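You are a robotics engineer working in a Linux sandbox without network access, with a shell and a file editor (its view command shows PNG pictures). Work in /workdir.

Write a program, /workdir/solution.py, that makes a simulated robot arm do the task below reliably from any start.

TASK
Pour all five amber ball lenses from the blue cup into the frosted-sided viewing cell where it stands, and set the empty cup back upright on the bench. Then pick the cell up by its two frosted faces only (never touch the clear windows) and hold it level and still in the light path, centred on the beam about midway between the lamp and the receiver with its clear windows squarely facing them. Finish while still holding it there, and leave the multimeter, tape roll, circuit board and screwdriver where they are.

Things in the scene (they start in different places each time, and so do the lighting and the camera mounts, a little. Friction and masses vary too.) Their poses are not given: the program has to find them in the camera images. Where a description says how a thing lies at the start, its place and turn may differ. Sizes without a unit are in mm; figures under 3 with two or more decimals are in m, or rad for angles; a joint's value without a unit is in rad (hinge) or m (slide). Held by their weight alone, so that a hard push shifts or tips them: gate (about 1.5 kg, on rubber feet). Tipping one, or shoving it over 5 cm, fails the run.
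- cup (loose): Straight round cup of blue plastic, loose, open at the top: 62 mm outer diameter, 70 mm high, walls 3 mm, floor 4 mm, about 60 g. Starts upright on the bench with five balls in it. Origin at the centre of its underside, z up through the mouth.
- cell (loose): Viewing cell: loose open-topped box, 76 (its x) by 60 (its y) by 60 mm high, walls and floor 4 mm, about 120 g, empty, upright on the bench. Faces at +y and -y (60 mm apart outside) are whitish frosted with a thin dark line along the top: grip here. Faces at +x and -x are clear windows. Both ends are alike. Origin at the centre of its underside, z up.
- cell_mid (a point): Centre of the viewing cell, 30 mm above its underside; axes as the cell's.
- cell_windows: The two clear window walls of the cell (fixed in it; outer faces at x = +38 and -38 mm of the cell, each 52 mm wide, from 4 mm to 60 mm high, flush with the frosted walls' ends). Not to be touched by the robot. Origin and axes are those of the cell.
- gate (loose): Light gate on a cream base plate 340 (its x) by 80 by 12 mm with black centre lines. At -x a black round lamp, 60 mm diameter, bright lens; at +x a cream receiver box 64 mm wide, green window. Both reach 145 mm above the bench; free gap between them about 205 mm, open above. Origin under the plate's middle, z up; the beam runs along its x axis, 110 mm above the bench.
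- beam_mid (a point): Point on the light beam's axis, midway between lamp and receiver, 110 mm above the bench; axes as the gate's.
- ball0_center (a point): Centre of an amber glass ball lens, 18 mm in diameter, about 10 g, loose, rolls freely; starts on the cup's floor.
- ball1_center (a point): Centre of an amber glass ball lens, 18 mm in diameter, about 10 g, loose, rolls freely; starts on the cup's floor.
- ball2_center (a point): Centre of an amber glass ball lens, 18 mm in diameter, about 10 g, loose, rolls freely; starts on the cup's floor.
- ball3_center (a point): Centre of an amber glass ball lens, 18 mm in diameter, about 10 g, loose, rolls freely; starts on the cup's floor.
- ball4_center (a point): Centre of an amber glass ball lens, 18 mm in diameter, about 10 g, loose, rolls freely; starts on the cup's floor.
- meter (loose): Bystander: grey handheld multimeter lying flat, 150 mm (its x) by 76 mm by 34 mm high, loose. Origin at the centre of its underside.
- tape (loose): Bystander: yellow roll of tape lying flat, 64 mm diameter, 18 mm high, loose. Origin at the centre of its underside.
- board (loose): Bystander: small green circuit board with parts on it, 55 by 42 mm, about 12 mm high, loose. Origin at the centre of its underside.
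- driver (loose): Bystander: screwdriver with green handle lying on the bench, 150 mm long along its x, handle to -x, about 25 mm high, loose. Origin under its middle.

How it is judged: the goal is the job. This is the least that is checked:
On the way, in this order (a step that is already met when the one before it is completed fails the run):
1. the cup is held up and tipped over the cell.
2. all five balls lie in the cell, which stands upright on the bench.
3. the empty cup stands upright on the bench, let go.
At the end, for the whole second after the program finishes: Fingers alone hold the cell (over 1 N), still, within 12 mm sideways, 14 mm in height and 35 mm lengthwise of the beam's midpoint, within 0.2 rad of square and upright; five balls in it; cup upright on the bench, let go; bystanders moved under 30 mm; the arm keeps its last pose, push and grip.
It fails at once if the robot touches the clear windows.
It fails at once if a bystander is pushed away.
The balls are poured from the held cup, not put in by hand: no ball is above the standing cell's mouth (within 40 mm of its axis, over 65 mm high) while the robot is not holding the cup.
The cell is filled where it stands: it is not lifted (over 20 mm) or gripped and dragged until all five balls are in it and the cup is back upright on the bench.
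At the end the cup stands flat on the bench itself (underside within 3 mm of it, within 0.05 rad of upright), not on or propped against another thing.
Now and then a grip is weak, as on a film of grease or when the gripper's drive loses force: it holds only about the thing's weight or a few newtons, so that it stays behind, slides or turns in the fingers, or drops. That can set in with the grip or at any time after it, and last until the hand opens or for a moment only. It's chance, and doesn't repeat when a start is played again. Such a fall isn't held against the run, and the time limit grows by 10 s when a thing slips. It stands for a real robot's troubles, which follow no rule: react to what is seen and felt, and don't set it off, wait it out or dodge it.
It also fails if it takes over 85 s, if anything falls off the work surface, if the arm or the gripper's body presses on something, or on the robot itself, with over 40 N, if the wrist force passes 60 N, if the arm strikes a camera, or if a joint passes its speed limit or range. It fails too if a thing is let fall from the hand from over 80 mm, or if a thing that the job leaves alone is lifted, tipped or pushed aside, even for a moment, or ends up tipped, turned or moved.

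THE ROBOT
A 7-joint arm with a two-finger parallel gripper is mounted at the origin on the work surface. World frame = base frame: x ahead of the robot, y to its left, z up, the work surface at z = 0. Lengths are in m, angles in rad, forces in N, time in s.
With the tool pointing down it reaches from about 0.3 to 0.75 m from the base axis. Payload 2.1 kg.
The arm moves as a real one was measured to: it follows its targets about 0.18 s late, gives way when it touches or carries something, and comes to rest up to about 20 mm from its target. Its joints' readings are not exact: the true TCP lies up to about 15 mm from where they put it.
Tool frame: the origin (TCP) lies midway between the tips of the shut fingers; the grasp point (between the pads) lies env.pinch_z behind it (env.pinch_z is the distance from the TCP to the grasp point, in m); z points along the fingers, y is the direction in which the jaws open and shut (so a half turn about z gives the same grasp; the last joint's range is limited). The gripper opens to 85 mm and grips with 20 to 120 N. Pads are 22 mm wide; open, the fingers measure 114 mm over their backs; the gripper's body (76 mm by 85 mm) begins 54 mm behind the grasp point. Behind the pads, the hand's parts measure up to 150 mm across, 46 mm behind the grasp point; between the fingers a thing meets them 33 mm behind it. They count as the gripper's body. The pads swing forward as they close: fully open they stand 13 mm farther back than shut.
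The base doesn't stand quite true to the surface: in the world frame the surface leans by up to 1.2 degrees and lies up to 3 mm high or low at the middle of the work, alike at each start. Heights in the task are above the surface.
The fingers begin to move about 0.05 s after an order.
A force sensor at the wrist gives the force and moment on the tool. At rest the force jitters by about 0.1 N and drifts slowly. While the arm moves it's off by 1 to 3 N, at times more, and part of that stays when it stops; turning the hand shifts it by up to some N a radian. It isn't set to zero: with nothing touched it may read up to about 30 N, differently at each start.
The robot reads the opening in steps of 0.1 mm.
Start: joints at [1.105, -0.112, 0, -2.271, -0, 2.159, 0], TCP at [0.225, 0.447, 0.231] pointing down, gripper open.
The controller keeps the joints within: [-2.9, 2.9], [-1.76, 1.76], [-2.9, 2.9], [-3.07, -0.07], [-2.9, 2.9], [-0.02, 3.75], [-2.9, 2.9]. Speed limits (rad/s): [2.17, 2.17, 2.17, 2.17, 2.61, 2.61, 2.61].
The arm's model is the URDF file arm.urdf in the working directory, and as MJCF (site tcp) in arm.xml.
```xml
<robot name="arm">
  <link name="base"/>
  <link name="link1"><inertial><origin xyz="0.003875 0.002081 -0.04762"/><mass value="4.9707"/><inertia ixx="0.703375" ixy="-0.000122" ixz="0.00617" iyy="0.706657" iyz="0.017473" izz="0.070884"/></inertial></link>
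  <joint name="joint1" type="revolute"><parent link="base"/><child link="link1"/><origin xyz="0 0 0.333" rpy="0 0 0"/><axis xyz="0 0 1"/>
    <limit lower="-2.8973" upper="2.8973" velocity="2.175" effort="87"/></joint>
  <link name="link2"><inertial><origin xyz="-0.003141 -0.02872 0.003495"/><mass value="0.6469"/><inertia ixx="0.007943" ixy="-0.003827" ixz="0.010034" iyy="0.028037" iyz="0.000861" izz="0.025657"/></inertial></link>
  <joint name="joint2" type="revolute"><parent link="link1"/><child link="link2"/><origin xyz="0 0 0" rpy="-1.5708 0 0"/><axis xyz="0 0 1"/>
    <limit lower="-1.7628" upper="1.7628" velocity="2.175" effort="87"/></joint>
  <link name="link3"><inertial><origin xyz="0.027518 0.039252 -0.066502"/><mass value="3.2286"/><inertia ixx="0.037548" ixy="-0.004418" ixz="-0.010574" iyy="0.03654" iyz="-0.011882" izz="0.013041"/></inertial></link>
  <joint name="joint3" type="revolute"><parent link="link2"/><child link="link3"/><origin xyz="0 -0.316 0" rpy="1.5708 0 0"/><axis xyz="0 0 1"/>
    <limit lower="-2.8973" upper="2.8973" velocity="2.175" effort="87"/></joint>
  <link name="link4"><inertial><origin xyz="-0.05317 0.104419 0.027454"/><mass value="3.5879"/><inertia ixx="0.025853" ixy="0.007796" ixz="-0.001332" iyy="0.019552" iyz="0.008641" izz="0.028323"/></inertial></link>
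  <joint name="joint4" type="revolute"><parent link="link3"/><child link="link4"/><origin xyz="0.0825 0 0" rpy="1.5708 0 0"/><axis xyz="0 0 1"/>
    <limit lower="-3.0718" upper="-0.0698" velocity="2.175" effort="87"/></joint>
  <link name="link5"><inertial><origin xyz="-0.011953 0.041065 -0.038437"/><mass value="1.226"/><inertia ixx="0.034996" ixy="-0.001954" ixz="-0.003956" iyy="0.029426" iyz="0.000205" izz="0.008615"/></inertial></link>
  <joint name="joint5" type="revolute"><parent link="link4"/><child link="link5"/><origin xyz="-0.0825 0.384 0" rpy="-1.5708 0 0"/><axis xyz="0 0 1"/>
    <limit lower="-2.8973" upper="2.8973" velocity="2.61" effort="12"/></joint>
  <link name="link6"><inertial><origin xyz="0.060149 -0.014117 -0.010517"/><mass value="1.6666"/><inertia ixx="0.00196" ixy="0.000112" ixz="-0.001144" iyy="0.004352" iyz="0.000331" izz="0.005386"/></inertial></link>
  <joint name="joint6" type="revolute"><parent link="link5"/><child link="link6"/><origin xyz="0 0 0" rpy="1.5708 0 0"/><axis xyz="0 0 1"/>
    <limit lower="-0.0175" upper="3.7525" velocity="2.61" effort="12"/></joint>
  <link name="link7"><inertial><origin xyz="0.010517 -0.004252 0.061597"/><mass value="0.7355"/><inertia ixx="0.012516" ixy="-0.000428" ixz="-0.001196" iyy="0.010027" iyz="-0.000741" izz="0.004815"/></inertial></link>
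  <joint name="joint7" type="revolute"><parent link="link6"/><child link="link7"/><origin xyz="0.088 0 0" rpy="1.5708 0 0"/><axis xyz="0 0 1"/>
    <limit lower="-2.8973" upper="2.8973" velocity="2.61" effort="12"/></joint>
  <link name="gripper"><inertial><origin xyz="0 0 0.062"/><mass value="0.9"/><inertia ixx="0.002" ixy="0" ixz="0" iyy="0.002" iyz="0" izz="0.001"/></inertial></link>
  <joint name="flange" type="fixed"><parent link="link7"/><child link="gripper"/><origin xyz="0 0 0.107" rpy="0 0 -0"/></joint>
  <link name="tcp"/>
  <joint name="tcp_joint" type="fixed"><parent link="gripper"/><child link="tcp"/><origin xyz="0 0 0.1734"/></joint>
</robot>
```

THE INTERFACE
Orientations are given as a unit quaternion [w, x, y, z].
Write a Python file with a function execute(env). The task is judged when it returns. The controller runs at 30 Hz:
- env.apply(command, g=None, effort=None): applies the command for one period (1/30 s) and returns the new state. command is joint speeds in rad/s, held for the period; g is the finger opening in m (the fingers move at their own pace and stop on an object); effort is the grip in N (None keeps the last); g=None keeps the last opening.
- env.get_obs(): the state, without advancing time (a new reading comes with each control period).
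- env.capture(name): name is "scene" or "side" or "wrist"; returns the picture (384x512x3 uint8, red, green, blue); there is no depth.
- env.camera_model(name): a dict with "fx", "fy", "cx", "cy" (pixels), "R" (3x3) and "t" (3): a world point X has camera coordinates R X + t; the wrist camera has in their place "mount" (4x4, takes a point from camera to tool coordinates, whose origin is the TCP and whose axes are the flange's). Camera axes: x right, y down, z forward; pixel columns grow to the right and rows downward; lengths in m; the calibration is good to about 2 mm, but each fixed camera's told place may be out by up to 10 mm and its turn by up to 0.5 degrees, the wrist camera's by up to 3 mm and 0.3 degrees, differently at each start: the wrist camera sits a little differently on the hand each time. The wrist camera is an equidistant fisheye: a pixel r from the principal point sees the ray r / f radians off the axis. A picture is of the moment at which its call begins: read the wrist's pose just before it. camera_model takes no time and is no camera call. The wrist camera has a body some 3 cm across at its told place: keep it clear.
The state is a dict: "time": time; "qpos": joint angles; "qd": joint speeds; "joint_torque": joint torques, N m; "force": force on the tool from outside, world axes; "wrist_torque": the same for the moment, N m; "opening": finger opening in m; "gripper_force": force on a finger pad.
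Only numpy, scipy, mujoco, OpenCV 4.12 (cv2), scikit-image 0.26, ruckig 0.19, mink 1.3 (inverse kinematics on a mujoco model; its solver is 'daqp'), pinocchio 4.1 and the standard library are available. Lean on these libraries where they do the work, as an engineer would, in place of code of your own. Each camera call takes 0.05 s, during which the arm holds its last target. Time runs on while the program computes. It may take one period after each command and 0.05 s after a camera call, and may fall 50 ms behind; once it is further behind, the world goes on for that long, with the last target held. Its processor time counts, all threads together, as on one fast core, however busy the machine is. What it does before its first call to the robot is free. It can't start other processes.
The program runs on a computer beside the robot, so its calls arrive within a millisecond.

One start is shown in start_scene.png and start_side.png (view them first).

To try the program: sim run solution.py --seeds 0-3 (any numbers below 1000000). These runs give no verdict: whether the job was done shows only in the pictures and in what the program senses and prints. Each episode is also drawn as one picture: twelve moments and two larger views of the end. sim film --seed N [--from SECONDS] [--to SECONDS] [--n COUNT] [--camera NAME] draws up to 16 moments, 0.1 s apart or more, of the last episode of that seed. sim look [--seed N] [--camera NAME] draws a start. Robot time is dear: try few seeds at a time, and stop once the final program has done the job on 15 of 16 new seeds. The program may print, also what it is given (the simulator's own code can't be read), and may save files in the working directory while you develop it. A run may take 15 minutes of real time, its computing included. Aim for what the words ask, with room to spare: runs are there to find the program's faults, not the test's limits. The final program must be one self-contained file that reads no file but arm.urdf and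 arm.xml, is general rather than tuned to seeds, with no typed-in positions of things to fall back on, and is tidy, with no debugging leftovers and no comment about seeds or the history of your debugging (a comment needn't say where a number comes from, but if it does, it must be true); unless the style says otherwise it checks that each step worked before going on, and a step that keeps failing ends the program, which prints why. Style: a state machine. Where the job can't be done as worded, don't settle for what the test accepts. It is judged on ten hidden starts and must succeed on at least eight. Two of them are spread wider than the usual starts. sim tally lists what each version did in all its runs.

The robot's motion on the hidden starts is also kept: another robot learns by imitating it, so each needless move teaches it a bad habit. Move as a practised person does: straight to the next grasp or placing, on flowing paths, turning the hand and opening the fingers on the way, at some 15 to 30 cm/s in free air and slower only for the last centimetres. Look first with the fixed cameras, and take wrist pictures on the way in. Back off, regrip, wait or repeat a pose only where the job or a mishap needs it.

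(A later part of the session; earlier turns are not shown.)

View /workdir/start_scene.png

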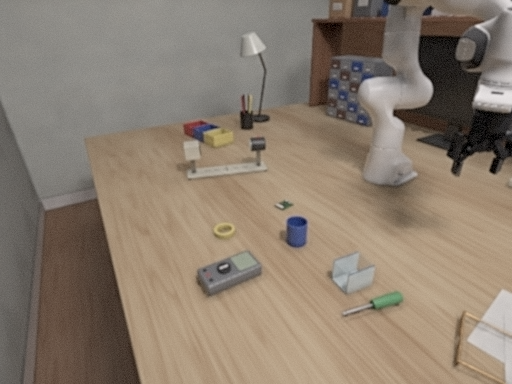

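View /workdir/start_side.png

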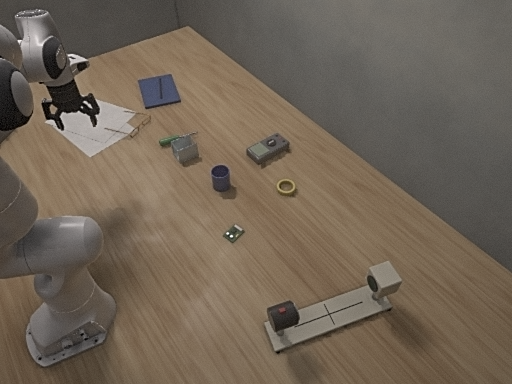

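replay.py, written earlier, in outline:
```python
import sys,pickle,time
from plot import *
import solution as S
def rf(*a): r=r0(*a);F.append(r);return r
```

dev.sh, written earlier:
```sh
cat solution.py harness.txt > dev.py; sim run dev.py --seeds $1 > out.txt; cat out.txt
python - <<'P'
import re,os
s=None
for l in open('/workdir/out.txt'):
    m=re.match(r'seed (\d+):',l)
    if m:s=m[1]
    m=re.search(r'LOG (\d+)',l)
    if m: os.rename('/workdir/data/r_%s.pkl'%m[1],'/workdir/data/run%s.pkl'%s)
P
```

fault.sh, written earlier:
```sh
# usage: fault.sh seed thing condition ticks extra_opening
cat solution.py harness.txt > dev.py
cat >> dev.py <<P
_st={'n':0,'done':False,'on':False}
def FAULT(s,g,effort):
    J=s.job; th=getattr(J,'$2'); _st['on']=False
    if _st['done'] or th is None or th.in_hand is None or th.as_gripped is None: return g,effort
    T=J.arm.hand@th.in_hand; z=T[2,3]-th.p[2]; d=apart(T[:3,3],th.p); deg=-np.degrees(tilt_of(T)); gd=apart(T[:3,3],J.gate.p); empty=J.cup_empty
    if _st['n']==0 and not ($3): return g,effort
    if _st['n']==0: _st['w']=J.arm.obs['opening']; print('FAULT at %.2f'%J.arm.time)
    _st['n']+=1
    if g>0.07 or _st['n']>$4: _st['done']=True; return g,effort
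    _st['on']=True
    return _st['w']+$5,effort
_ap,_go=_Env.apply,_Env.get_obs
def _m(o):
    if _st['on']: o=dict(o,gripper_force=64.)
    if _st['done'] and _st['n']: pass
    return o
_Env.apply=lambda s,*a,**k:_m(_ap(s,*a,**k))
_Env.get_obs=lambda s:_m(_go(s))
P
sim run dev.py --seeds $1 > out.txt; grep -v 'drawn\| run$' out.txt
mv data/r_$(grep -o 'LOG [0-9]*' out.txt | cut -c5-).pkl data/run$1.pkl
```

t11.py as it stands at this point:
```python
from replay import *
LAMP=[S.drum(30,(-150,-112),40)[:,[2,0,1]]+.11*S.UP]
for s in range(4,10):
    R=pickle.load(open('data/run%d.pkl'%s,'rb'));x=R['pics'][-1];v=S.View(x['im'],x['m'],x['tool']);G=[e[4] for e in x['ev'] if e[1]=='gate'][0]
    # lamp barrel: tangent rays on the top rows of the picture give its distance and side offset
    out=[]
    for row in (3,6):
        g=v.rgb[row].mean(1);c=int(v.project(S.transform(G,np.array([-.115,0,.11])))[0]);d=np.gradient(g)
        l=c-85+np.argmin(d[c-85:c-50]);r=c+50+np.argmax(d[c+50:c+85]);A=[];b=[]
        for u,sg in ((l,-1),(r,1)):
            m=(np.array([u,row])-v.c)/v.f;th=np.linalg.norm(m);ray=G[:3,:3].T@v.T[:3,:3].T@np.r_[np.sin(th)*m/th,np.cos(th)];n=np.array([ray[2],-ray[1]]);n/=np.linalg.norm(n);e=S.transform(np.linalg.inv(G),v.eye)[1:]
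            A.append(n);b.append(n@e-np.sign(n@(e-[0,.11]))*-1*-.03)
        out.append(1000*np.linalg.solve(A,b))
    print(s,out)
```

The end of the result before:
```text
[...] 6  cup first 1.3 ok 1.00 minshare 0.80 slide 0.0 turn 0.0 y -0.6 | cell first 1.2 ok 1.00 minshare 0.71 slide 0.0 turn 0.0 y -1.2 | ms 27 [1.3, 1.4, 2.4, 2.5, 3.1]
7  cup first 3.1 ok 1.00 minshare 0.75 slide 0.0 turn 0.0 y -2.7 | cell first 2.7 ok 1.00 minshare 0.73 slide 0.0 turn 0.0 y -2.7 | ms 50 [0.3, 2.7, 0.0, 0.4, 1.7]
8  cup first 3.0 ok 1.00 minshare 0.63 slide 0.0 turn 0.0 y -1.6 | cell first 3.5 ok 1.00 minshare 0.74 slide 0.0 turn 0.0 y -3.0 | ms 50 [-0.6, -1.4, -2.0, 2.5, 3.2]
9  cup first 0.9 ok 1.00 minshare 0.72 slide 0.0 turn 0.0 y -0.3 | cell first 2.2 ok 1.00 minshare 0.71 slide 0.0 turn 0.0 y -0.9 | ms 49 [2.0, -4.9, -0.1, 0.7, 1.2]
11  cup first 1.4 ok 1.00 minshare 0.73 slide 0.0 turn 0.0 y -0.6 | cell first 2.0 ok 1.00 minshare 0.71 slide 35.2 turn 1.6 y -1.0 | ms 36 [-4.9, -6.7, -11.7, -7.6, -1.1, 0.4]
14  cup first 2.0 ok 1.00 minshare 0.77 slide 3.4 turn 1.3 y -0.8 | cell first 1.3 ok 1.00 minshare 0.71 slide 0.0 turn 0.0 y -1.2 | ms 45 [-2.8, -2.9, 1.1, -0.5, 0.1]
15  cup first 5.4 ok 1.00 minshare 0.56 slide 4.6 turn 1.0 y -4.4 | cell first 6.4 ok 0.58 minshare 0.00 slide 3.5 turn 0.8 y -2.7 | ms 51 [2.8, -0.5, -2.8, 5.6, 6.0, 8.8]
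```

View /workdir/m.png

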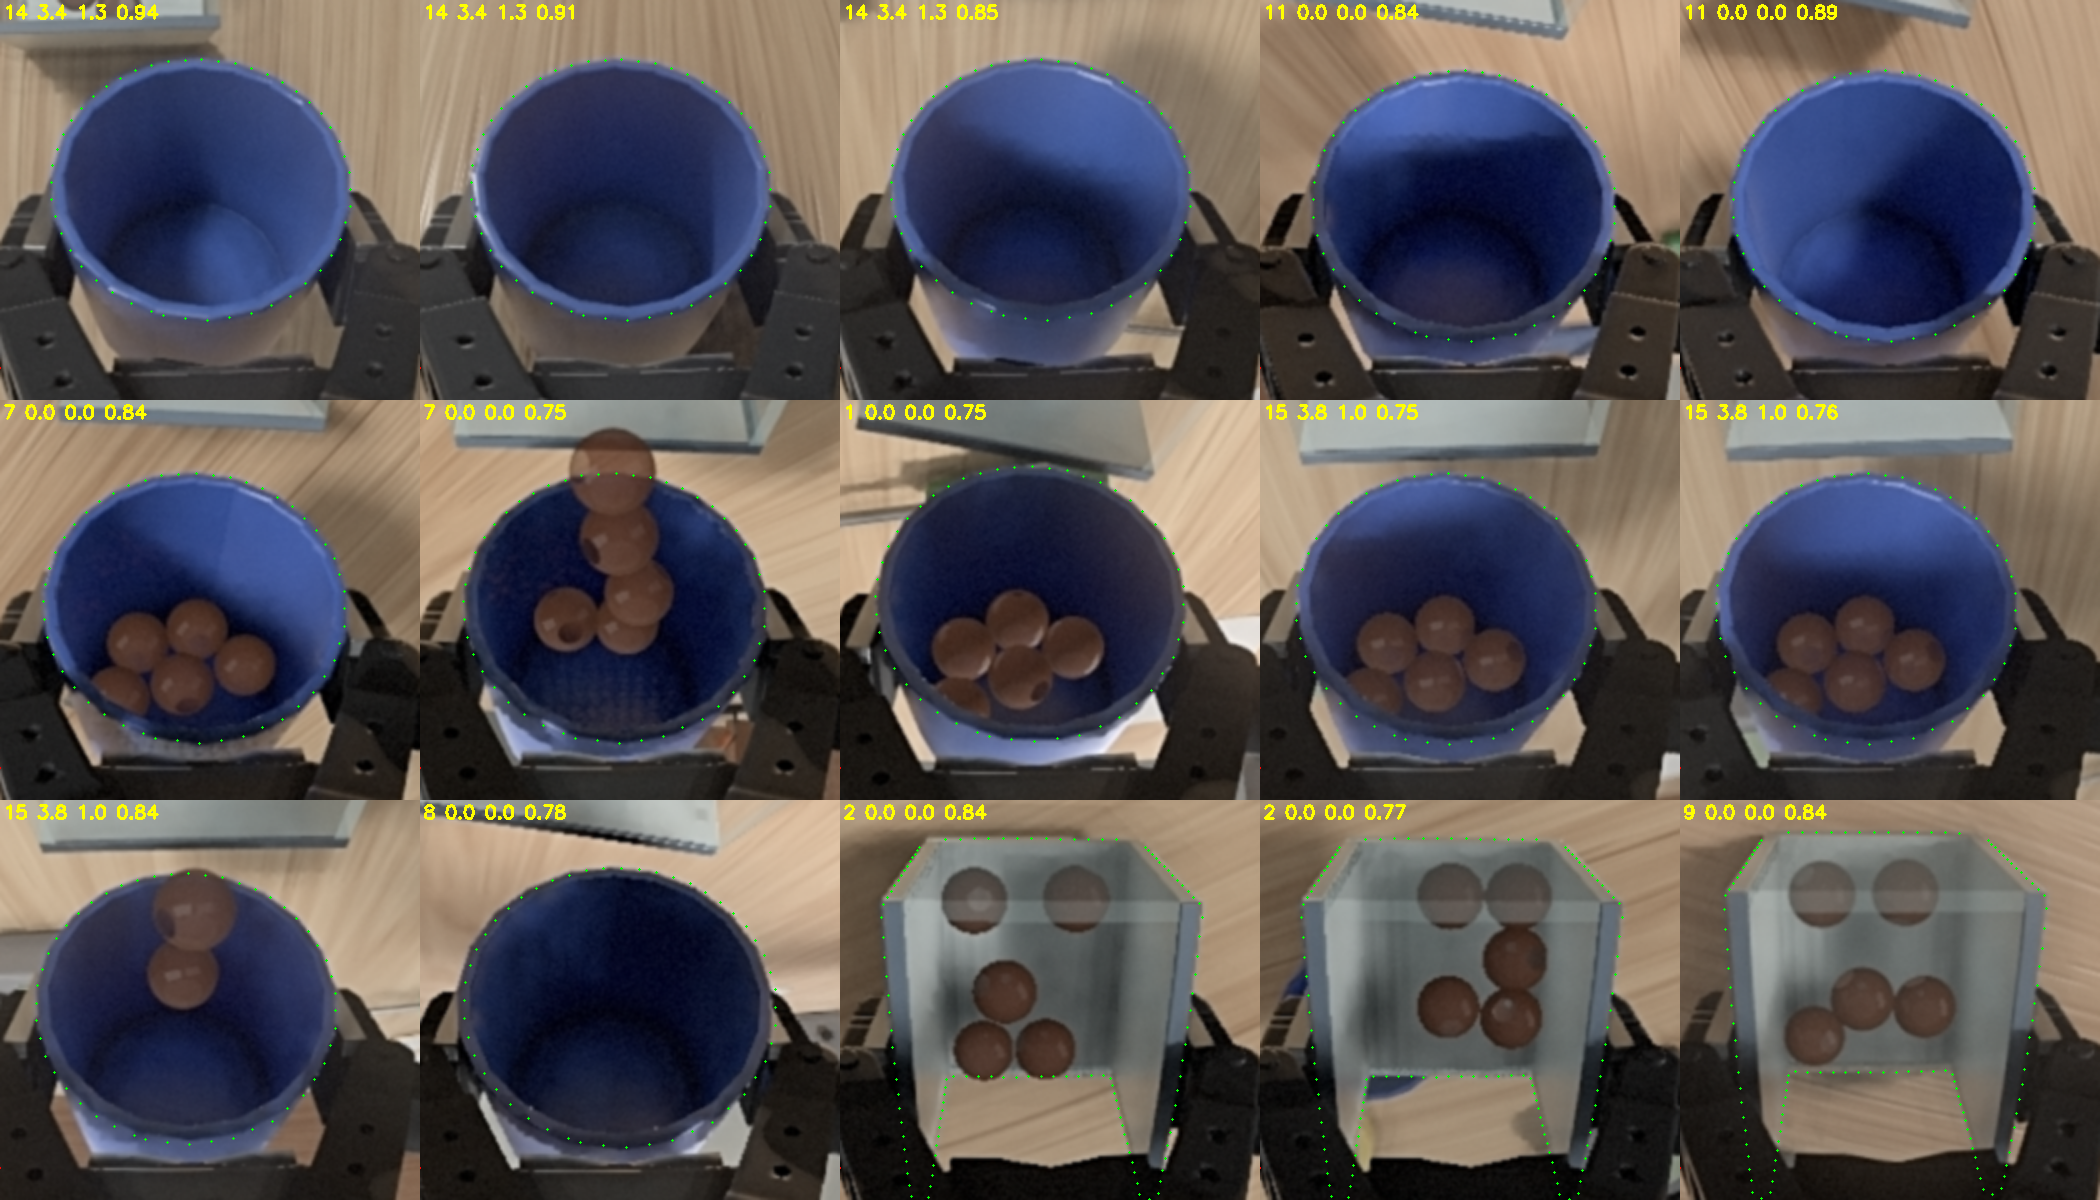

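```bash
cd /workdir; cat > t14.py <<'E'
from replay import *
import io,contextlib,re
SE=[0,1,2,3,4,5,6,7,8,9,10,11,12,13,14,15]
RR={s:pickle.load(open('data/run%d.pkl'%s,'rb'))['pics'] for s in SE}
FF={s:S.survey([S.View(x['im'],x['m']) for x in RR[s][:2]]) for s in SE}
def run(s,cues,d=0):
    cup=S.Thing('cup',S.pose(FF[s]['cup'][:3,3]+d),cues,least_in_view=.45);E=[]
    for x in RR[s][2:]:
        if x['o']['opening']<.07: break
        v=S.View(x['im'],x['m'],x['tool'])
        if cup.track(v,v.mask(S.gripper_shape(.085),x['tool'])): E.append(cup.p.copy())
    return np.array(E)*1000
C=S.CUP_CUES
for nm,c in (('sil',C[:1]),('sil+mouth',C[:2]),('all',C)):
    r=[run(s,c) for s in SE];ref=[run(s,C)[-1] for s in SE]
    print(nm,'n',[len(e) for e in r],'\n max step',np.array([np.linalg.norm(np.diff(e,axis=0),axis=1).max() for e in r]),'\n 2nd last vs final',np.array([np.linalg.norm(e[-2]-f) for e,f in zip(r,ref)]),'\n last',np.array([np.linalg.norm(e[-1]-f) for e,f in zip(r,ref)]))
print('coarse err',np.array([np.linalg.norm(1000*FF[s]['cup'][:3,3]-f) for s,f in zip(SE,ref)]))
for a in range(4): print('perturbed',np.array([np.linalg.norm(e[-1]-f) if len(e) else 99 for s,f in zip(SE,ref) for e in [run(s,C[:2],f/1000*[1,1,0]-FF[s]['cup'][:3,3]+.04*S.heading(a*1.57))]]))
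for s in SE:
    b=io.StringIO()
    with contextlib.redirect_stdout(b): replay(s)
    print(s,[int(m[1]) for m in re.finditer(r'amber (\d+) tilt (\d+)',b.getvalue()) if int(m[2])>85])
E
python t14.py
```

```text
sil n [4, 3, 3, 4, 4, 3, 4, 5, 4, 5, 4, 4, 3, 3, 4, 4] 
 max step [2.6 2.8 3.3 2.2 2.9 3.1 3.4 2.3 6.5 8.5 2.2 3.  3.3 2.1 8.1 5.5] 
 2nd last vs final [ 3.5  4.7  6.   2.5  3.7  7.3  3.7  2.9  7.7  2.7  2.9  9.8  8.6  5.   5.7 10.7] 
 last [1.1 2.5 3.2 0.7 1.4 5.  1.8 0.8 3.1 0.8 1.1 7.2 6.3 3.3 2.6 7.7]
sil+mouth n [5, 4, 4, 5, 4, 6, 5, 5, 5, 5, 5, 6, 5, 5, 5, 6] 
 max step [5.8 3.3 2.7 2.7 4.1 3.  5.9 2.3 2.9 8.7 2.6 7.5 5.  2.7 6.1 6.7] 
 2nd last vs final [1.2 1.9 2.5 0.8 3.9 0.9 1.3 2.7 7.1 3.5 1.1 7.8 1.3 0.5 3.5 3.2] 
 last [0.2 0.5 0.3 0.6 0.3 0.5 0.4 0.6 6.6 0.8 0.4 0.3 1.1 0.4 0.9 0.2]
all n [5, 4, 4, 5, 4, 6, 5, 5, 5, 5, 5, 6, 5, 5, 5, 6] 
 max step [ 4.2  2.6  2.8  1.8  3.1  5.   3.   4.   4.8  8.5  3.3  8.4  7.5  4.8  3.5 11.1] 
 2nd last vs final [1.4 1.7 2.4 0.9 2.3 0.8 1.2 1.7 2.8 2.3 1.  0.9 1.  1.1 1.8 2.6] 
 last [0. 0. 0. 0. 0. 0. 0. 0. 0. 0. 0. 0. 0. 0. 0. 0.]
coarse err [19.8 10.3 13.2  6.6 16.4 12.7  3.6 13.5 15.2 15.3 17.6  6.1 14.6 14.9  7.1 16.3]
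perturbed [0.5 0.9 0.3 0.5 2.8 0.6 0.3 0.3 7.2 0.7 0.4 0.4 0.4 0.7 1.  0.2]
perturbed [0.3 1.  0.3 0.8 0.4 0.6 0.5 0.5 6.5 0.6 0.5 0.3 0.7 0.7 0.7 0.1]
perturbed [0.4 1.  0.2 0.5 0.1 0.7 0.6 0.6 6.  0.6 0.4 0.3 0.7 0.7 0.9 0.2]
perturbed [0.5 0.5 0.3 0.8 0.6 0.8 0.6 0.5 6.7 0.8 0.6 0.2 0.4 0.3 1.1 0.2]
0 [3033, 2522, 1678, 0, 0, 0, 0, 0, 0]
1 [3070, 3055, 2336, 0, 0, 0, 0, 0, 0]
2 [2756, 2565, 0, 0, 0, 0, 0, 0]
3 [3195, 4100, 0, 0, 0, 0, 0, 0]
4 [3126, 3607, 1806, 0, 0, 0, 0]
5 [2797, 2832, 2718, 854, 0, 0, 0, 0]
6 [2809, 2853, 4126, 2845, 0, 0, 0, 0]
7 [3059, 3093, 3168, 913, 0, 0, 0, 0]
8 [3427, 4229, 1295, 0, 0, 0, 0]
9 [3440, 4024, 2210, 0, 0, 0, 0]
10 [3125, 3332, 2535, 0, 0, 0, 0]
11 [2949, 3701, 1765, 0, 0, 0, 0]
12 [2725, 3062, 2130, 0, 0, 0, 0]
13 [2741, 2768, 2835, 927, 0, 0, 0, 0]
14 [2962, 3002, 3179, 0, 0, 0, 0]
15 [2890, 3466, 1593, 0, 0, 0, 0]
```

```bash
cd /workdir && wc solution.py && sed -n 1,520p solution.py
```

```bash
cd /workdir && sed -n 521,1000p solution.py
```

```bash
cd /workdir && sed -n '1001,$p' solution.py; cat dev.sh fault.sh harness.txt fin.py
```

```text
 1138  6936 56281 solution.py
"""Pour the ball lenses from the cup into the viewing cell, then hold the cell in the light beam.

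The fixed cameras give a first estimate of where things are. The wrist camera refines it on the way
in, in the frame of the arm's own joint readings, and watches whatever the hand holds. The cup is
gripped from the side with the hand leaning back, so that it pours by tipping about the jaw axis with
no finger beneath it.
"""
import os
from collections import Counter, namedtuple
from itertools import chain, product

import cv2
import mink
import mujoco
import numpy as np
import ruckig
from scipy.interpolate import BSpline

cv2.setNumThreads(1)

DT = 1 / 30
UP = np.array([0.0, 0.0, 1.0])
ORIGIN = np.zeros(3)
OPEN = 0.085
GRIP_FORCE = 60.0
MAX_TRIES = 5

BALLS = 5
CUP_GRIP = 0.050                            # height at which the pads meet the cup
CUP_LIP = np.array([-0.031, 0.0, 0.070])    # the point of the rim that the balls roll over
CUP_HEEL = np.array([-0.031, 0.0, 0.0])     # the cup's lowest point while it is being tipped
CELL_GRIP, CELL_GRIP_HIGH = 0.044, 0.052    # the higher grip keeps the fingertips above the meter
CELL_MID = 0.030
BEAM_HEIGHT = 0.110
PLATE_HEIGHT = 0.012
OVER_BYSTANDERS, OVER_CELL, OVER_CUP, OVER_GATE = 0.050, 0.082, 0.092, 0.170    # heights to carry things at

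# Rows: the cup's tilt in degrees, how far its lip is short of the pouring place, the lip's height, the pace.
POUR = ((60, 0.008, 0.096, 0.8), (72, 0.0, 0.080, 0.6), (82, 0.0, 0.072, 0.4), (90, 0.0, 0.069, 0.27),
        (100, 0.0, 0.069, 0.27), (112, 0.0, 0.069, 0.3))
UNPOUR = ((85, 0.004, 0.082, 1.0), (62, 0.012, 0.105, 1.0))

# What can cut a move short.
BUMPED, UNSEEN = "the hand bumped into something", "the wrist camera does not find it where it should be"
SLIPPED, DROPPED = "it slips in the fingers", "it is gone from the fingers"
EMPTY = "the cup is empty"


class Failure(Exception):
    """The job cannot go on."""


# ---------------------------------------------------------------- geometry

def pose(p=ORIGIN, yaw=0.0, tilt=0.0):
    """The frame at p, turned by yaw about z and then by tilt about its own y."""
    c, s, ct, st = np.cos(yaw), np.sin(yaw), np.cos(tilt), np.sin(tilt)
    return np.array([[c * ct, -s, c * st, p[0]], [s * ct, c, s * st, p[1]], [-st, 0, ct, p[2]], [0, 0, 0, 1.0]])


def transform(T, points):
    return points @ T[:3, :3].T + T[:3, 3]


def yaw_of(T):
    return np.arctan2(-T[0, 1], T[1, 1])


def tilt_of(T):
    return np.arctan2(-T[2, 0], T[2, 2])


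def heading(yaw):
    return np.array([np.cos(yaw), np.sin(yaw), 0.0])


def bearing(p):
    return np.arctan2(p[1], p[0])


def nearest(angle, to):
    """The angle, give or take half turns, that is nearest to another."""
    return to + (angle - to + np.pi / 2) % np.pi - np.pi / 2


def apart(a, b):
    """Distance as seen from above."""
    return np.hypot(a[..., 0] - b[..., 0], a[..., 1] - b[..., 1])


def towards(a, b, distance):
    """The point this far from a, level with it, on the way to b; at most a third of the way."""
    return a + (b - a) * [1, 1, 0] * min(distance / (apart(a, b) + 1e-9), 1 / 3)


def box(x, y, z):
    """The corners of a box whose bounds are given in mm."""
    return np.array([[a, b, c] for a in x for b in y for c in z]) / 1000


def drum(radius, ends, sides=24):
    """The corners of an upright cylinder whose sizes are given in mm."""
    angles = np.arange(sides) * 2 * np.pi / sides
    return np.array([[radius * np.cos(a), radius * np.sin(a), z] for z in ends for a in angles]) / 1000


# A shape is a list of convex parts. The cell's clear windows hardly show and are left out.
CUP = [drum(31, (0, 70))]
MOUTH, BORE = [drum(31, (70,))], [drum(28, (70,))]
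CELL = [box((-38, 38), (26, 30), (0, 60)), box((-38, 38), (-30, -26), (0, 60)), box((-38, 38), (-30, 30), (0, 4))]
METER = [box((-75, 75), (-38, 38), (0, 30))]
PLATE = [np.vstack([box((-170, 170), (-40, 40), (5, 10)), box((-168.3, 168.3), (-38.3, 38.3), (3, 12))])]
HEADS = [drum(30, (-163, -103), 12)[:, [2, 0, 1]] + BEAM_HEIGHT * UP, box((103, 163), (-32, 32), (78, 145)),
         box((-141, -125), (-8, 8), (12, 90)), box((125, 141), (-8, 8), (12, 90))]

PALM = [box((-17, 17), (-30, 30), (62, 100))]       # in the hand's frame

# Balls (x, y, z, radius) round the fingers, links, body, camera and wrist, in the hand's frame.
HAND = np.array([[0, s * y, z, r] for s in (-1, 1) for y, z, r in ((47, -2, 13), (50, 28, 16), (56, 52, 22))]
                + [[0, 0, 55, 25], [0, 0, 90, 45], [0, 0, 135, 45], [-73, 0, 119, 22], [0, 0, 185, 55],
                   [50, 30, 185, 40], [50, -30, 185, 40], [0, 0, 250, 75], [0, 0, 310, 95]]) / 1000


def clearance(point, obstacles):
    """The hand's least distance, at a waypoint, from some boxes given as (pose, half sizes)."""
    centres = transform(pose(point[:3], *point[3:5]), HAND[:, :3])
    return min(np.min(np.linalg.norm(np.maximum(np.abs(transform(np.linalg.inv(T), centres)) - half, 0), axis=1)
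                      - HAND[:, 3]) for T, half in obstacles)


def pad_setback(opening):
    """How far the pads stand behind their shut position."""
    return 0.057 - np.sqrt(0.057 ** 2 - (opening / 2 - 0.005) ** 2)


def gripper_shape(opening):
    """The parts of the gripper that the wrist camera sees, in the tool frame."""
    w, back = 500 * opening, 1000 * pad_setback(opening)
    parts = [box((-20, 20), (-45, 45), (-130, -86))]
    for s in (-1, 1):
        parts += [box((-12, 12), (s * w, s * (w + 12)), (-back - 45, -back)),
                  box((-14, 14), (s * w, s * (w + 36)), (-back - 75, -back - 40)),
                  np.vstack([box((-20, 20), (s * (w - 2), s * (w + 12)), (-back - 52,)),
                             box((-20, 20), (s * 3, s * 70), (-105,))])]
    return parts


# ---------------------------------------------------------------- pictures

class View:
    """A picture and its camera. Things are told from the wood by colour ratios, which shadows leave alone."""

    def __init__(self, image, model, tool=None):
        self.rgb = cv2.GaussianBlur(image.astype(np.float32), (0, 0), 0.7)
        red, green, blue = cv2.split(cv2.log(self.rgb + 4))
        self.cool, self.blue = blue - red, blue - green
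        self.features = {"grey": np.minimum(self.cool, 0.05), "blue": np.minimum(self.blue, 0.05),
                         "rim": np.minimum(self.blue, 0.3) - np.clip(self.rgb[..., 0], 60, 150) / 150,
                         "hollow": -0.5 * red, "ink": self.cool - 0.5 * green}
        self.f = np.array([model["fx"], model["fy"]])
        self.c = np.array([model["cx"], model["cy"]])
        self.fisheye = tool is not None
        if self.fisheye:
            self.T = np.linalg.inv(tool @ np.asarray(model["mount"]))
        else:
            self.T = np.eye(4)
            self.T[:3, :3], self.T[:3, 3] = model["R"], model["t"]
        self.eye = -self.T[:3, :3].T @ self.T[:3, 3]

    def project(self, points):
        p = transform(self.T, points)
        if self.fisheye:
            r = np.hypot(p[..., 0], p[..., 1]) + 1e-9
            k = np.arctan2(r, p[..., 2]) / r
        else:
            k = 1 / np.maximum(p[..., 2], 1e-3)
        return p[..., :2] * k[..., None] * self.f + self.c

    def mask(self, shape, T, corner=(0, 0), size=None):
        canvas = np.zeros(self.cool.shape if size is None else size[::-1], np.uint8)
        for part in shape:
            uv = self.project(transform(T, part)) - corner
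            cv2.fillConvexPoly(canvas, cv2.convexHull(np.round(uv * 16).astype(np.int32)), 1, cv2.LINE_8, 4)
        return canvas


def sample(image, uv):
    return cv2.remap(image, uv.astype(np.float32), None, cv2.INTER_LINEAR, borderMode=cv2.BORDER_REPLICATE)


def is_hidden(hidden, uv):
    """Which pixels are masked or outside the picture."""
    return cv2.remap(hidden, uv.astype(np.float32), None, cv2.INTER_NEAREST, borderValue=1)


def grow(image, pixels):
    return cv2.dilate(image, np.ones((2 * pixels + 1,) * 2, np.uint8))


def cup_has_balls(view, T):
    return np.count_nonzero((view.cool < -0.4) & (view.mask([drum(24, (70,))], T) > 0)) > 60


def count_balls(view, hidden, T):
    """How many balls show on the floor of the cell at pose T, on a 1 mm grid through their centres."""
    x, y = np.meshgrid(np.arange(-34, 35), np.arange(-26, 27))
    uv = view.project(transform(T, np.dstack([x, y, np.full_like(x, 13)]) / 1000))
    eye = 1000 * transform(np.linalg.inv(T), view.eye)
    over_rim = np.abs(y + (eye[1] - y) * 47 / (eye[2] - 13)) < 26
    shown = over_rim & (is_hidden(hidden | (1 - view.mask(CELL, T)), uv) == 0)
    if shown.mean() < 0.7:
        return 0
    cool = sample(view.cool, uv)
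    amber = (shown & (cool < np.percentile(cool[shown], 80) - 0.1)).astype(np.float32)
    disc = cv2.getStructuringElement(cv2.MORPH_ELLIPSE, (17, 17)).astype(np.float32)
    possible = (np.abs(x) <= 27) & (np.abs(y) <= 19)
    count = 0
    while True:
        cover = cv2.filter2D(amber, -1, disc / disc.sum(), borderType=cv2.BORDER_CONSTANT) * possible
        best = cover.argmax()
        if cover.flat[best] < 0.55:
            return count
        amber[np.hypot(x - x.flat[best], y - y.flat[best]) < 10] = 0
        count += 1


# ---------------------------------------------------------------- first look, with the fixed cameras

def relief(channel):
    """A colour channel less its value on the surrounding bench."""
    small = cv2.resize(channel, None, fx=0.25, fy=0.25, interpolation=cv2.INTER_AREA)
    bench = cv2.medianBlur(np.clip(small * 150 + 128, 0, 255).astype(np.uint8), 21)
    return channel - cv2.resize((bench.astype(np.float32) - 128) / 150, channel.shape[::-1])


def match(view, feature, shape, T, slide):
    """Slide the shape's silhouette over a feature image: the best correlation and its shift in pixels."""
    uv = view.project(transform(T, np.vstack(shape)))
    corner = np.floor(uv.min(0)).astype(int) - 5
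    size = np.ceil(uv.max(0)).astype(int) + 5 - corner
    template = cv2.GaussianBlur(view.mask(shape, T, corner, size).astype(np.float32), (0, 0), 1.0)
    window = cv2.getRectSubPix(feature, tuple(size + 2 * slide), tuple(corner + (size - 1) / 2))
    _, score, _, at = cv2.minMaxLoc(cv2.matchTemplate(window, template, cv2.TM_CCOEFF_NORMED))
    return score, np.array(at) - slide


def blobs(views, features, height, width, reach, count):
    """The places on the bench, within reach of the base, where both views show the most of a feature."""
    x, y = np.meshgrid(np.arange(0.15, 0.95, 0.01), np.arange(-0.65, 0.65, 0.01), indexing="ij")
    grid = np.dstack([x, y, np.full_like(x, height)])
    both = np.minimum(*[cv2.GaussianBlur(sample(f, v.project(grid)), (0, 0), width / 0.01)
                        for v, f in zip(views, features)])
    peak = (both == grow(both, 3)) & (both > 0.01) & (np.hypot(x, y) < reach)
    return grid[peak][np.argsort(-both[peak])[:count]] * [1, 1, 0]


def place(views, features, shape, p, yaws, slide):
    """The best fit to both views of a shape standing near p: score, position and yaw."""
    fits = [[match(v, f, shape, pose(p, yaw), slide) for v, f in zip(views, features)] for yaw in yaws]
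    scores = [np.mean([score for score, _ in fit]) for fit in fits]
    best = int(np.argmax(scores))
    uv = np.hstack([v.project(p + 0.01 * np.eye(3, k=-1)) for v in views])
    shift = np.concatenate([shift for _, shift in fits[best]])
    step = np.linalg.lstsq((uv[1:] - uv[0]).T / 0.01, shift, rcond=None)[0]
    return scores[best], p + [*step, 0], yaws[best]


def survey(views):
    """Rough poses of the cup, gate, meter and cell. Each one found is blanked out for the next."""
    cool = [np.clip(relief(v.cool), 0, 0.3) for v in views]
    blue = [np.clip(relief(v.blue - 0.5 * v.cool), 0, 0.15) for v in views]
    found = {}
    for name, shape, features, height, width, reach, count, turns, slide, least in (
            ("cup", CUP, blue, 0.035, 0.015, 0.85, 3, 1, 8, 0.7),
            ("gate", PLATE + HEADS, cool, 0.012, 0.05, 0.9, 3, 12, 18, 0.5),
            ("meter", METER, cool, 0.02, 0.03, 1.0, 3, 8, 12, 0.65),
            ("cell", CELL, cool, 0.03, 0.015, 0.85, 4, 12, 8, 0.62)):
        fits = [place(views, features, shape, p, bearing(p) + np.pi * (np.arange(turns) / turns - 0.5), slide)
                for p in blobs(views, features, height, width, reach, count)]
        if not fits:
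            continue
        score, p, yaw = max(fits, key=lambda fit: fit[0])
        if turns > 1:
            score, p, yaw = place(views, features, shape, p, yaw + np.linspace(-0.5, 0.5, 5) * np.pi / turns, 10)
        if score < least:
            continue
        found[name] = pose(p, yaw)
        for view, feature, rest in zip(views, features, cool):
            shift = match(view, feature, shape, found[name], 8)[1]
            rest[grow(view.mask(shape, found[name], -shift), 2) > 0] = 0
    return found


# ---------------------------------------------------------------- close look, with the wrist camera

def summit(profiles, k):
    """The sub-pixel place of each profile's peak at index k."""
    rows, k = np.arange(len(k)), np.clip(k, 1, profiles.shape[1] - 2)
    a, b, c = profiles[rows, k - 1], profiles[rows, k], profiles[rows, k + 1]
    return k + np.clip(0.5 * (c - a) / np.maximum(2 * b - a - c, 1e-6), -0.5, 0.5)


def scan(uv, normal, span, margin, hidden):
    """Pixel rows along the normals, span + margin each way, and which places within span are clear of the mask."""
    grid = uv[:, None] + np.arange(-span - margin, span + margin + 1)[:, None] * normal[:, None]
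    return grid, cv2.dilate(is_hidden(hidden, grid), np.ones((1, 7), np.uint8))[:, margin:-margin] == 0


def preference(span):
    """Weights that favour the nearer of two like matches."""
    return 1 - 0.4 * np.abs(np.linspace(-1, 1, 2 * span + 1))


class Outline:
    """A shape's silhouette, across which a feature of the picture steps down."""

    def __init__(self, shape, feature):
        self.shape, self.feature = shape, feature

    def points(self, view, T, spacing=0.004):
        """Points on the silhouette and the edge directions there, in the shape's frame."""
        eye = transform(np.linalg.inv(T), view.eye)
        ahead = np.vstack(self.shape).mean(0) - eye
        ahead /= np.linalg.norm(ahead)
        right = np.cross(view.T[1, :3] @ T[:3, :3], ahead)
        right /= np.linalg.norm(right)
        axes = np.array([right, np.cross(ahead, right)]).T

        def flat(p):
            return (p - eye) @ axes / np.maximum((p - eye) @ ahead, 1e-3)[:, None]

        rings = [part[cv2.convexHull(flat(part).astype(np.float32), returnPoints=False).ravel()] for part in self.shape]
        points, directions = [], []
        for ring in rings:
            step = np.roll(ring, -1, 0) - ring
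            length = np.linalg.norm(step, axis=1)
            start = np.cumsum(length) - length
            s = np.arange(spacing / 2, length.sum(), spacing)
            edge = np.searchsorted(start, s) - 1
            along = step[edge] / length[edge, None]
            p = ring[edge] + along * (s - start[edge])[:, None]
            free = np.ones(len(p), bool)
            for other in (flat(other) for other in rings if other is not ring):
                side = np.roll(other, -1, 0) - other
                out = side[:, ::-1] * [1, -1] / (np.linalg.norm(side, axis=1)[:, None] + 1e-12)
                free &= (flat(p) @ out.T - (other * out).sum(1)).max(1) > 0.004
            points.append(p[free])
            directions.append(along[free])
        return np.vstack(points), np.vstack(directions)

    def seek(self, view, T, uv, normal, span, hidden):
        """The edge's offsets along the normals in pixels, which were found, and which points are in view."""
        grid, clear = scan(uv, normal, span, 4, hidden)
        f, rgb = sample(view.features[self.feature], grid), sample(view.rgb, grid)
        step = (f[:, 1:-7] + f[:, 2:-6] - f[:, 6:-2] - f[:, 7:-1]) / 2 * clear
        k = (step * preference(span)).argmax(1)
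        slope = np.pad(np.linalg.norm(rgb[:, 2:] - rgb[:, :-2], axis=2), ((0, 0), (1, 1)))
        sharpest = (slope * (np.abs(np.arange(f.shape[1]) - 4 - k[:, None]) <= 2)).argmax(1)
        return summit(slope, sharpest) - span - 4, step[np.arange(len(k)), k] > 0.06, clear[:, span]


class Lines:
    """Dark lines of a given width on a level face, from pairs of end points in mm."""

    def __init__(self, ends, width, count):
        ends = np.array(ends) / 1000
        self.width = width / 1000
        self.places = np.vstack([np.linspace(a, b, count) for a, b in ends])
        self.along = np.repeat([(b - a) / np.linalg.norm(b - a) for a, b in ends], count, axis=0)

    def points(self, view, T):
        return self.places, self.along

    def seek(self, view, T, uv, normal, span, hidden):
        """The lines' offsets along the normals in pixels, which were found, and which points are in view."""
        across = view.project(transform(T, self.places + self.width * np.cross(UP, self.along))) - uv
        stretch = np.clip(np.abs((across * normal).sum(1)) / 5, 0.7, 3.0)   # sampled so that a line is 5 wide
        span = int(np.ceil(span / stretch.mean()))
        grid, clear = scan(uv, normal * stretch[:, None], span, 7, hidden)
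        ink = sample(view.features["ink"], grid)
        middle, side = cv2.blur(ink, (5, 1))[:, 7:-7], cv2.blur(ink, (3, 1))
        left, right = side[:, 3:-11], side[:, 11:-3]
        depth = middle - np.maximum(left, right)
        score = (middle - (left + right) / 2 + np.minimum(depth, 0)) * clear
        k = (score * preference(span)).argmax(1)
        return (summit(score, k) - span) * stretch, (depth * clear)[np.arange(len(k)), k] > 0.06, clear[:, span]


CUP_CUES = [Outline(CUP, "blue"), Outline(MOUTH, "rim"), Outline(BORE, "hollow")]
CELL_CUES = [Outline(CELL, "grey"), Lines([((-35, y, 60), (35, y, 60)) for y in (-28, 28)], 4, 24)]
GATE_CUES = [Outline(PLATE, "grey"), Lines([((8 * s, 0, 12), (85 * s, 0, 12)) for s in (-1, 1)]
                                           + [((0, 8 * s, 12), (0, 26 * s, 12)) for s in (-1, 1)], 3, 14)]

# A pose, how many points of the cues fit it, their share of those in view, and the share in view.
Fit = namedtuple("Fit", "T count share in_view")


def refine(view, cues, T, spread, hidden, span):
    """Fit cues to a view, searching span pixels round pose T, which may be out by spread along and about its axes."""
    centre = np.vstack(cues[0].shape).mean(0)

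    def moved(x):
        D = np.eye(4)
        D[:3, :3] = cv2.Rodrigues(x[3:])[0]
        D[:3, 3] = x[:3] + centre - D[:3, :3] @ centre
        return T @ D

    def miss(x):
        return ((view.project(transform(moved(x), points)) - seen) * normals).sum(1)

    x = np.zeros(6)
    for span in sorted({span, min(span, max(span // 2, 5)), min(span, 5)}, reverse=True) + [2]:
        now, matches = moved(x), []
        for cue in cues:
            p, along = cue.points(view, now)
            uv = view.project(transform(now, p))
            tangent = view.project(transform(now, p + 1e-3 * along)) - uv
            normal = tangent[:, ::-1] * [1, -1] / (np.linalg.norm(tangent, axis=1)[:, None] + 1e-9)
            offset, found, in_view = cue.seek(view, now, uv, normal, span, hidden)
            found &= in_view
            matches.append((p[found], normal[found], (uv + offset[:, None] * normal)[found], in_view))
        points, normals, seen, visible = (np.concatenate(column) for column in zip(*matches))
        if len(points) < 15:
            return Fit(T, 0, 0.0, visible.mean())
        residual = miss(x)
        J = np.array([miss(x + 1e-5 * e) - residual for e in np.eye(6)]).T / 1e-5
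        step = np.zeros(6)
        for scale in np.geomspace(span / 2, max(0.9, span / 10), 6):
            w = 0.25 / (1 + ((residual + J @ step) / scale) ** 2) ** 2
            step = -np.linalg.solve(J.T @ (J * w[:, None]) + np.diag(spread ** -2.0),
                                    J.T @ (w * residual) + x / spread ** 2)
        x = x + step
    count = int((np.abs(miss(x)) < 1.6).sum())
    return Fit(moved(x), count, count / visible.sum(), visible.mean())


def best_fit(fits, enough):
    """The first of the fits whose share is enough, or else the best of them."""
    tried = []
    for fit in fits:
        tried.append(fit)
        if fit.share >= enough and fit.count >= 25:
            return fit
    return max(tried, key=lambda fit: fit.count)


class Thing:
    """A thing of the job: where it last stood and, while it is held, how it sits in the hand."""

    def __init__(self, name, T, cues, width=None, held_cues=None, overhang=(), least_in_view=0.55):
        self.name, self.T, self.cues, self.shape = name, T, cues, cues[0].shape
        self.width, self.held_cues, self.overhang, self.least_in_view = width, held_cues, overhang, least_in_view
        self.seen_from = None       # the wrist camera's place at the last sighting
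        self.in_hand = None         # pose in the hand's frame
        self.as_gripped = None      # in_hand when the fingers shut

    @property
    def p(self):
        return self.T[:3, 3]

    def sighted(self, fit, least_share=0.55):
        return fit.share >= least_share and fit.count >= 45 and fit.in_view >= self.least_in_view

    def track(self, view, hidden):
        """Refine the pose of the standing thing; False if the view does not show it."""
        ray = transform(self.T, np.vstack(self.shape).mean(0)) - view.eye
        distance = np.linalg.norm(ray)
        if distance > 0.38 or np.any(np.abs(view.project(view.eye + ray) - view.c) > view.c - 10):
            return False
        if self.overhang:
            hidden = hidden | grow(view.mask(self.overhang, self.T), 6)
        doubt = 0.03 if self.seen_from is None else min(0.016, 0.005 + 0.05 * np.linalg.norm(view.eye - self.seen_from))
        spread = np.array([doubt / 2] * 3 + [0.012, 0.012, 5 * doubt])
        start = pose(self.p, yaw_of(self.T)) if self.T[2, 2] > 0.998 else self.T
        span = int(doubt / distance * view.f[0]) + 3
        fit = refine(view, self.cues, start, spread, hidden, span)
        if fit.in_view >= self.least_in_view and fit.share < 0.7:
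            shifts = [s * max(doubt, 0.012) * ray / distance for s in (-0.7, 0.7)]
            if self.seen_from is None:
                shifts += [0.02 * heading(a) for a in np.arange(3) * 2 * np.pi / 3]
            fit = best_fit(chain([fit], (refine(view, self.cues, pose(d) @ start, spread, hidden, span) for d in shifts)), 0.7)
        if not self.sighted(fit) or np.linalg.norm(fit.T[:3, 3] - self.p) > 1.5 * doubt + 0.012:
            return False
        self.T, self.seen_from = fit.T, view.eye
        return True

    def search(self, view, hidden):
        """Look for the thing standing anywhere near where it should be; False if it is not found."""
        steps = np.arange(-4, 5) * 0.03
        shifts = sorted((np.array([x, y, 0]) for x in steps for y in steps), key=np.linalg.norm)
        turns = (0.0,) if self.shape is CUP else (0.0, 0.5, -0.5, 1.0, -1.0, 1.57)
        starts = sorted(((d, turn) for d in shifts for turn in turns), key=lambda s: np.linalg.norm(s[0]) + 0.08 * abs(s[1]))
        spread = np.array([0.02, 0.02, 0.008, 0.04, 0.04, 0.3])
        fit = best_fit((fit for d, turn in starts[:200] for fit in [
            refine(view, self.cues, pose(self.p + d, yaw_of(self.T) + turn), spread, hidden, 24)] if fit.in_view > 0.6), 0.7)
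        if not self.sighted(fit, 0.6) or abs(fit.T[2, 3] - self.p[2]) > 0.025:
            return False
        self.T, self.seen_from = fit.T, view.eye
        return True

    def track_in_hand(self, view, hidden, hand, just_gripped=False):
        """Follow the held thing as it slides or turns between the pads; False if the view does not show it there."""
        if self.shape is CUP:       # its mouth is nearer to the camera than the fingers are
            hidden = view.mask(PALM, hand)
        spread = np.array([0.006, 0.003, 0.006, 0.01, 0.01 if just_gripped else 0.15, 0.01])

        def fit_from(start, span):
            return refine(view, self.held_cues, hand @ start, spread, hidden, span)

        fit = fit_from(self.in_hand, 3)
        if just_gripped:
            fit = max([fit] + [fit_from(pose((0, y, z)) @ self.in_hand, 5) for y in (-0.003, 0, 0.003) for z in (-0.004, 0.004)],
                      key=lambda fit: fit.count)
        elif fit.share < 0.7:
            down = -hand[2, :3]
            moves = ((0.004, 0), (0, 0.15), (0, -0.15), (0.012, 0))
            if fit.share < 0.4:
                moves += ((0.022, 0), (0, 0.35), (0.012, 0.3), (0.034, 0), (0, 0.6), (0.012, 0.6), (0, -0.4))
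            other = best_fit((fit_from(pose(slide * down, 0.0, turn) @ self.in_hand, 10) for slide, turn in moves), 0.7)
            if other.count > 1.2 * fit.count + 2:
```

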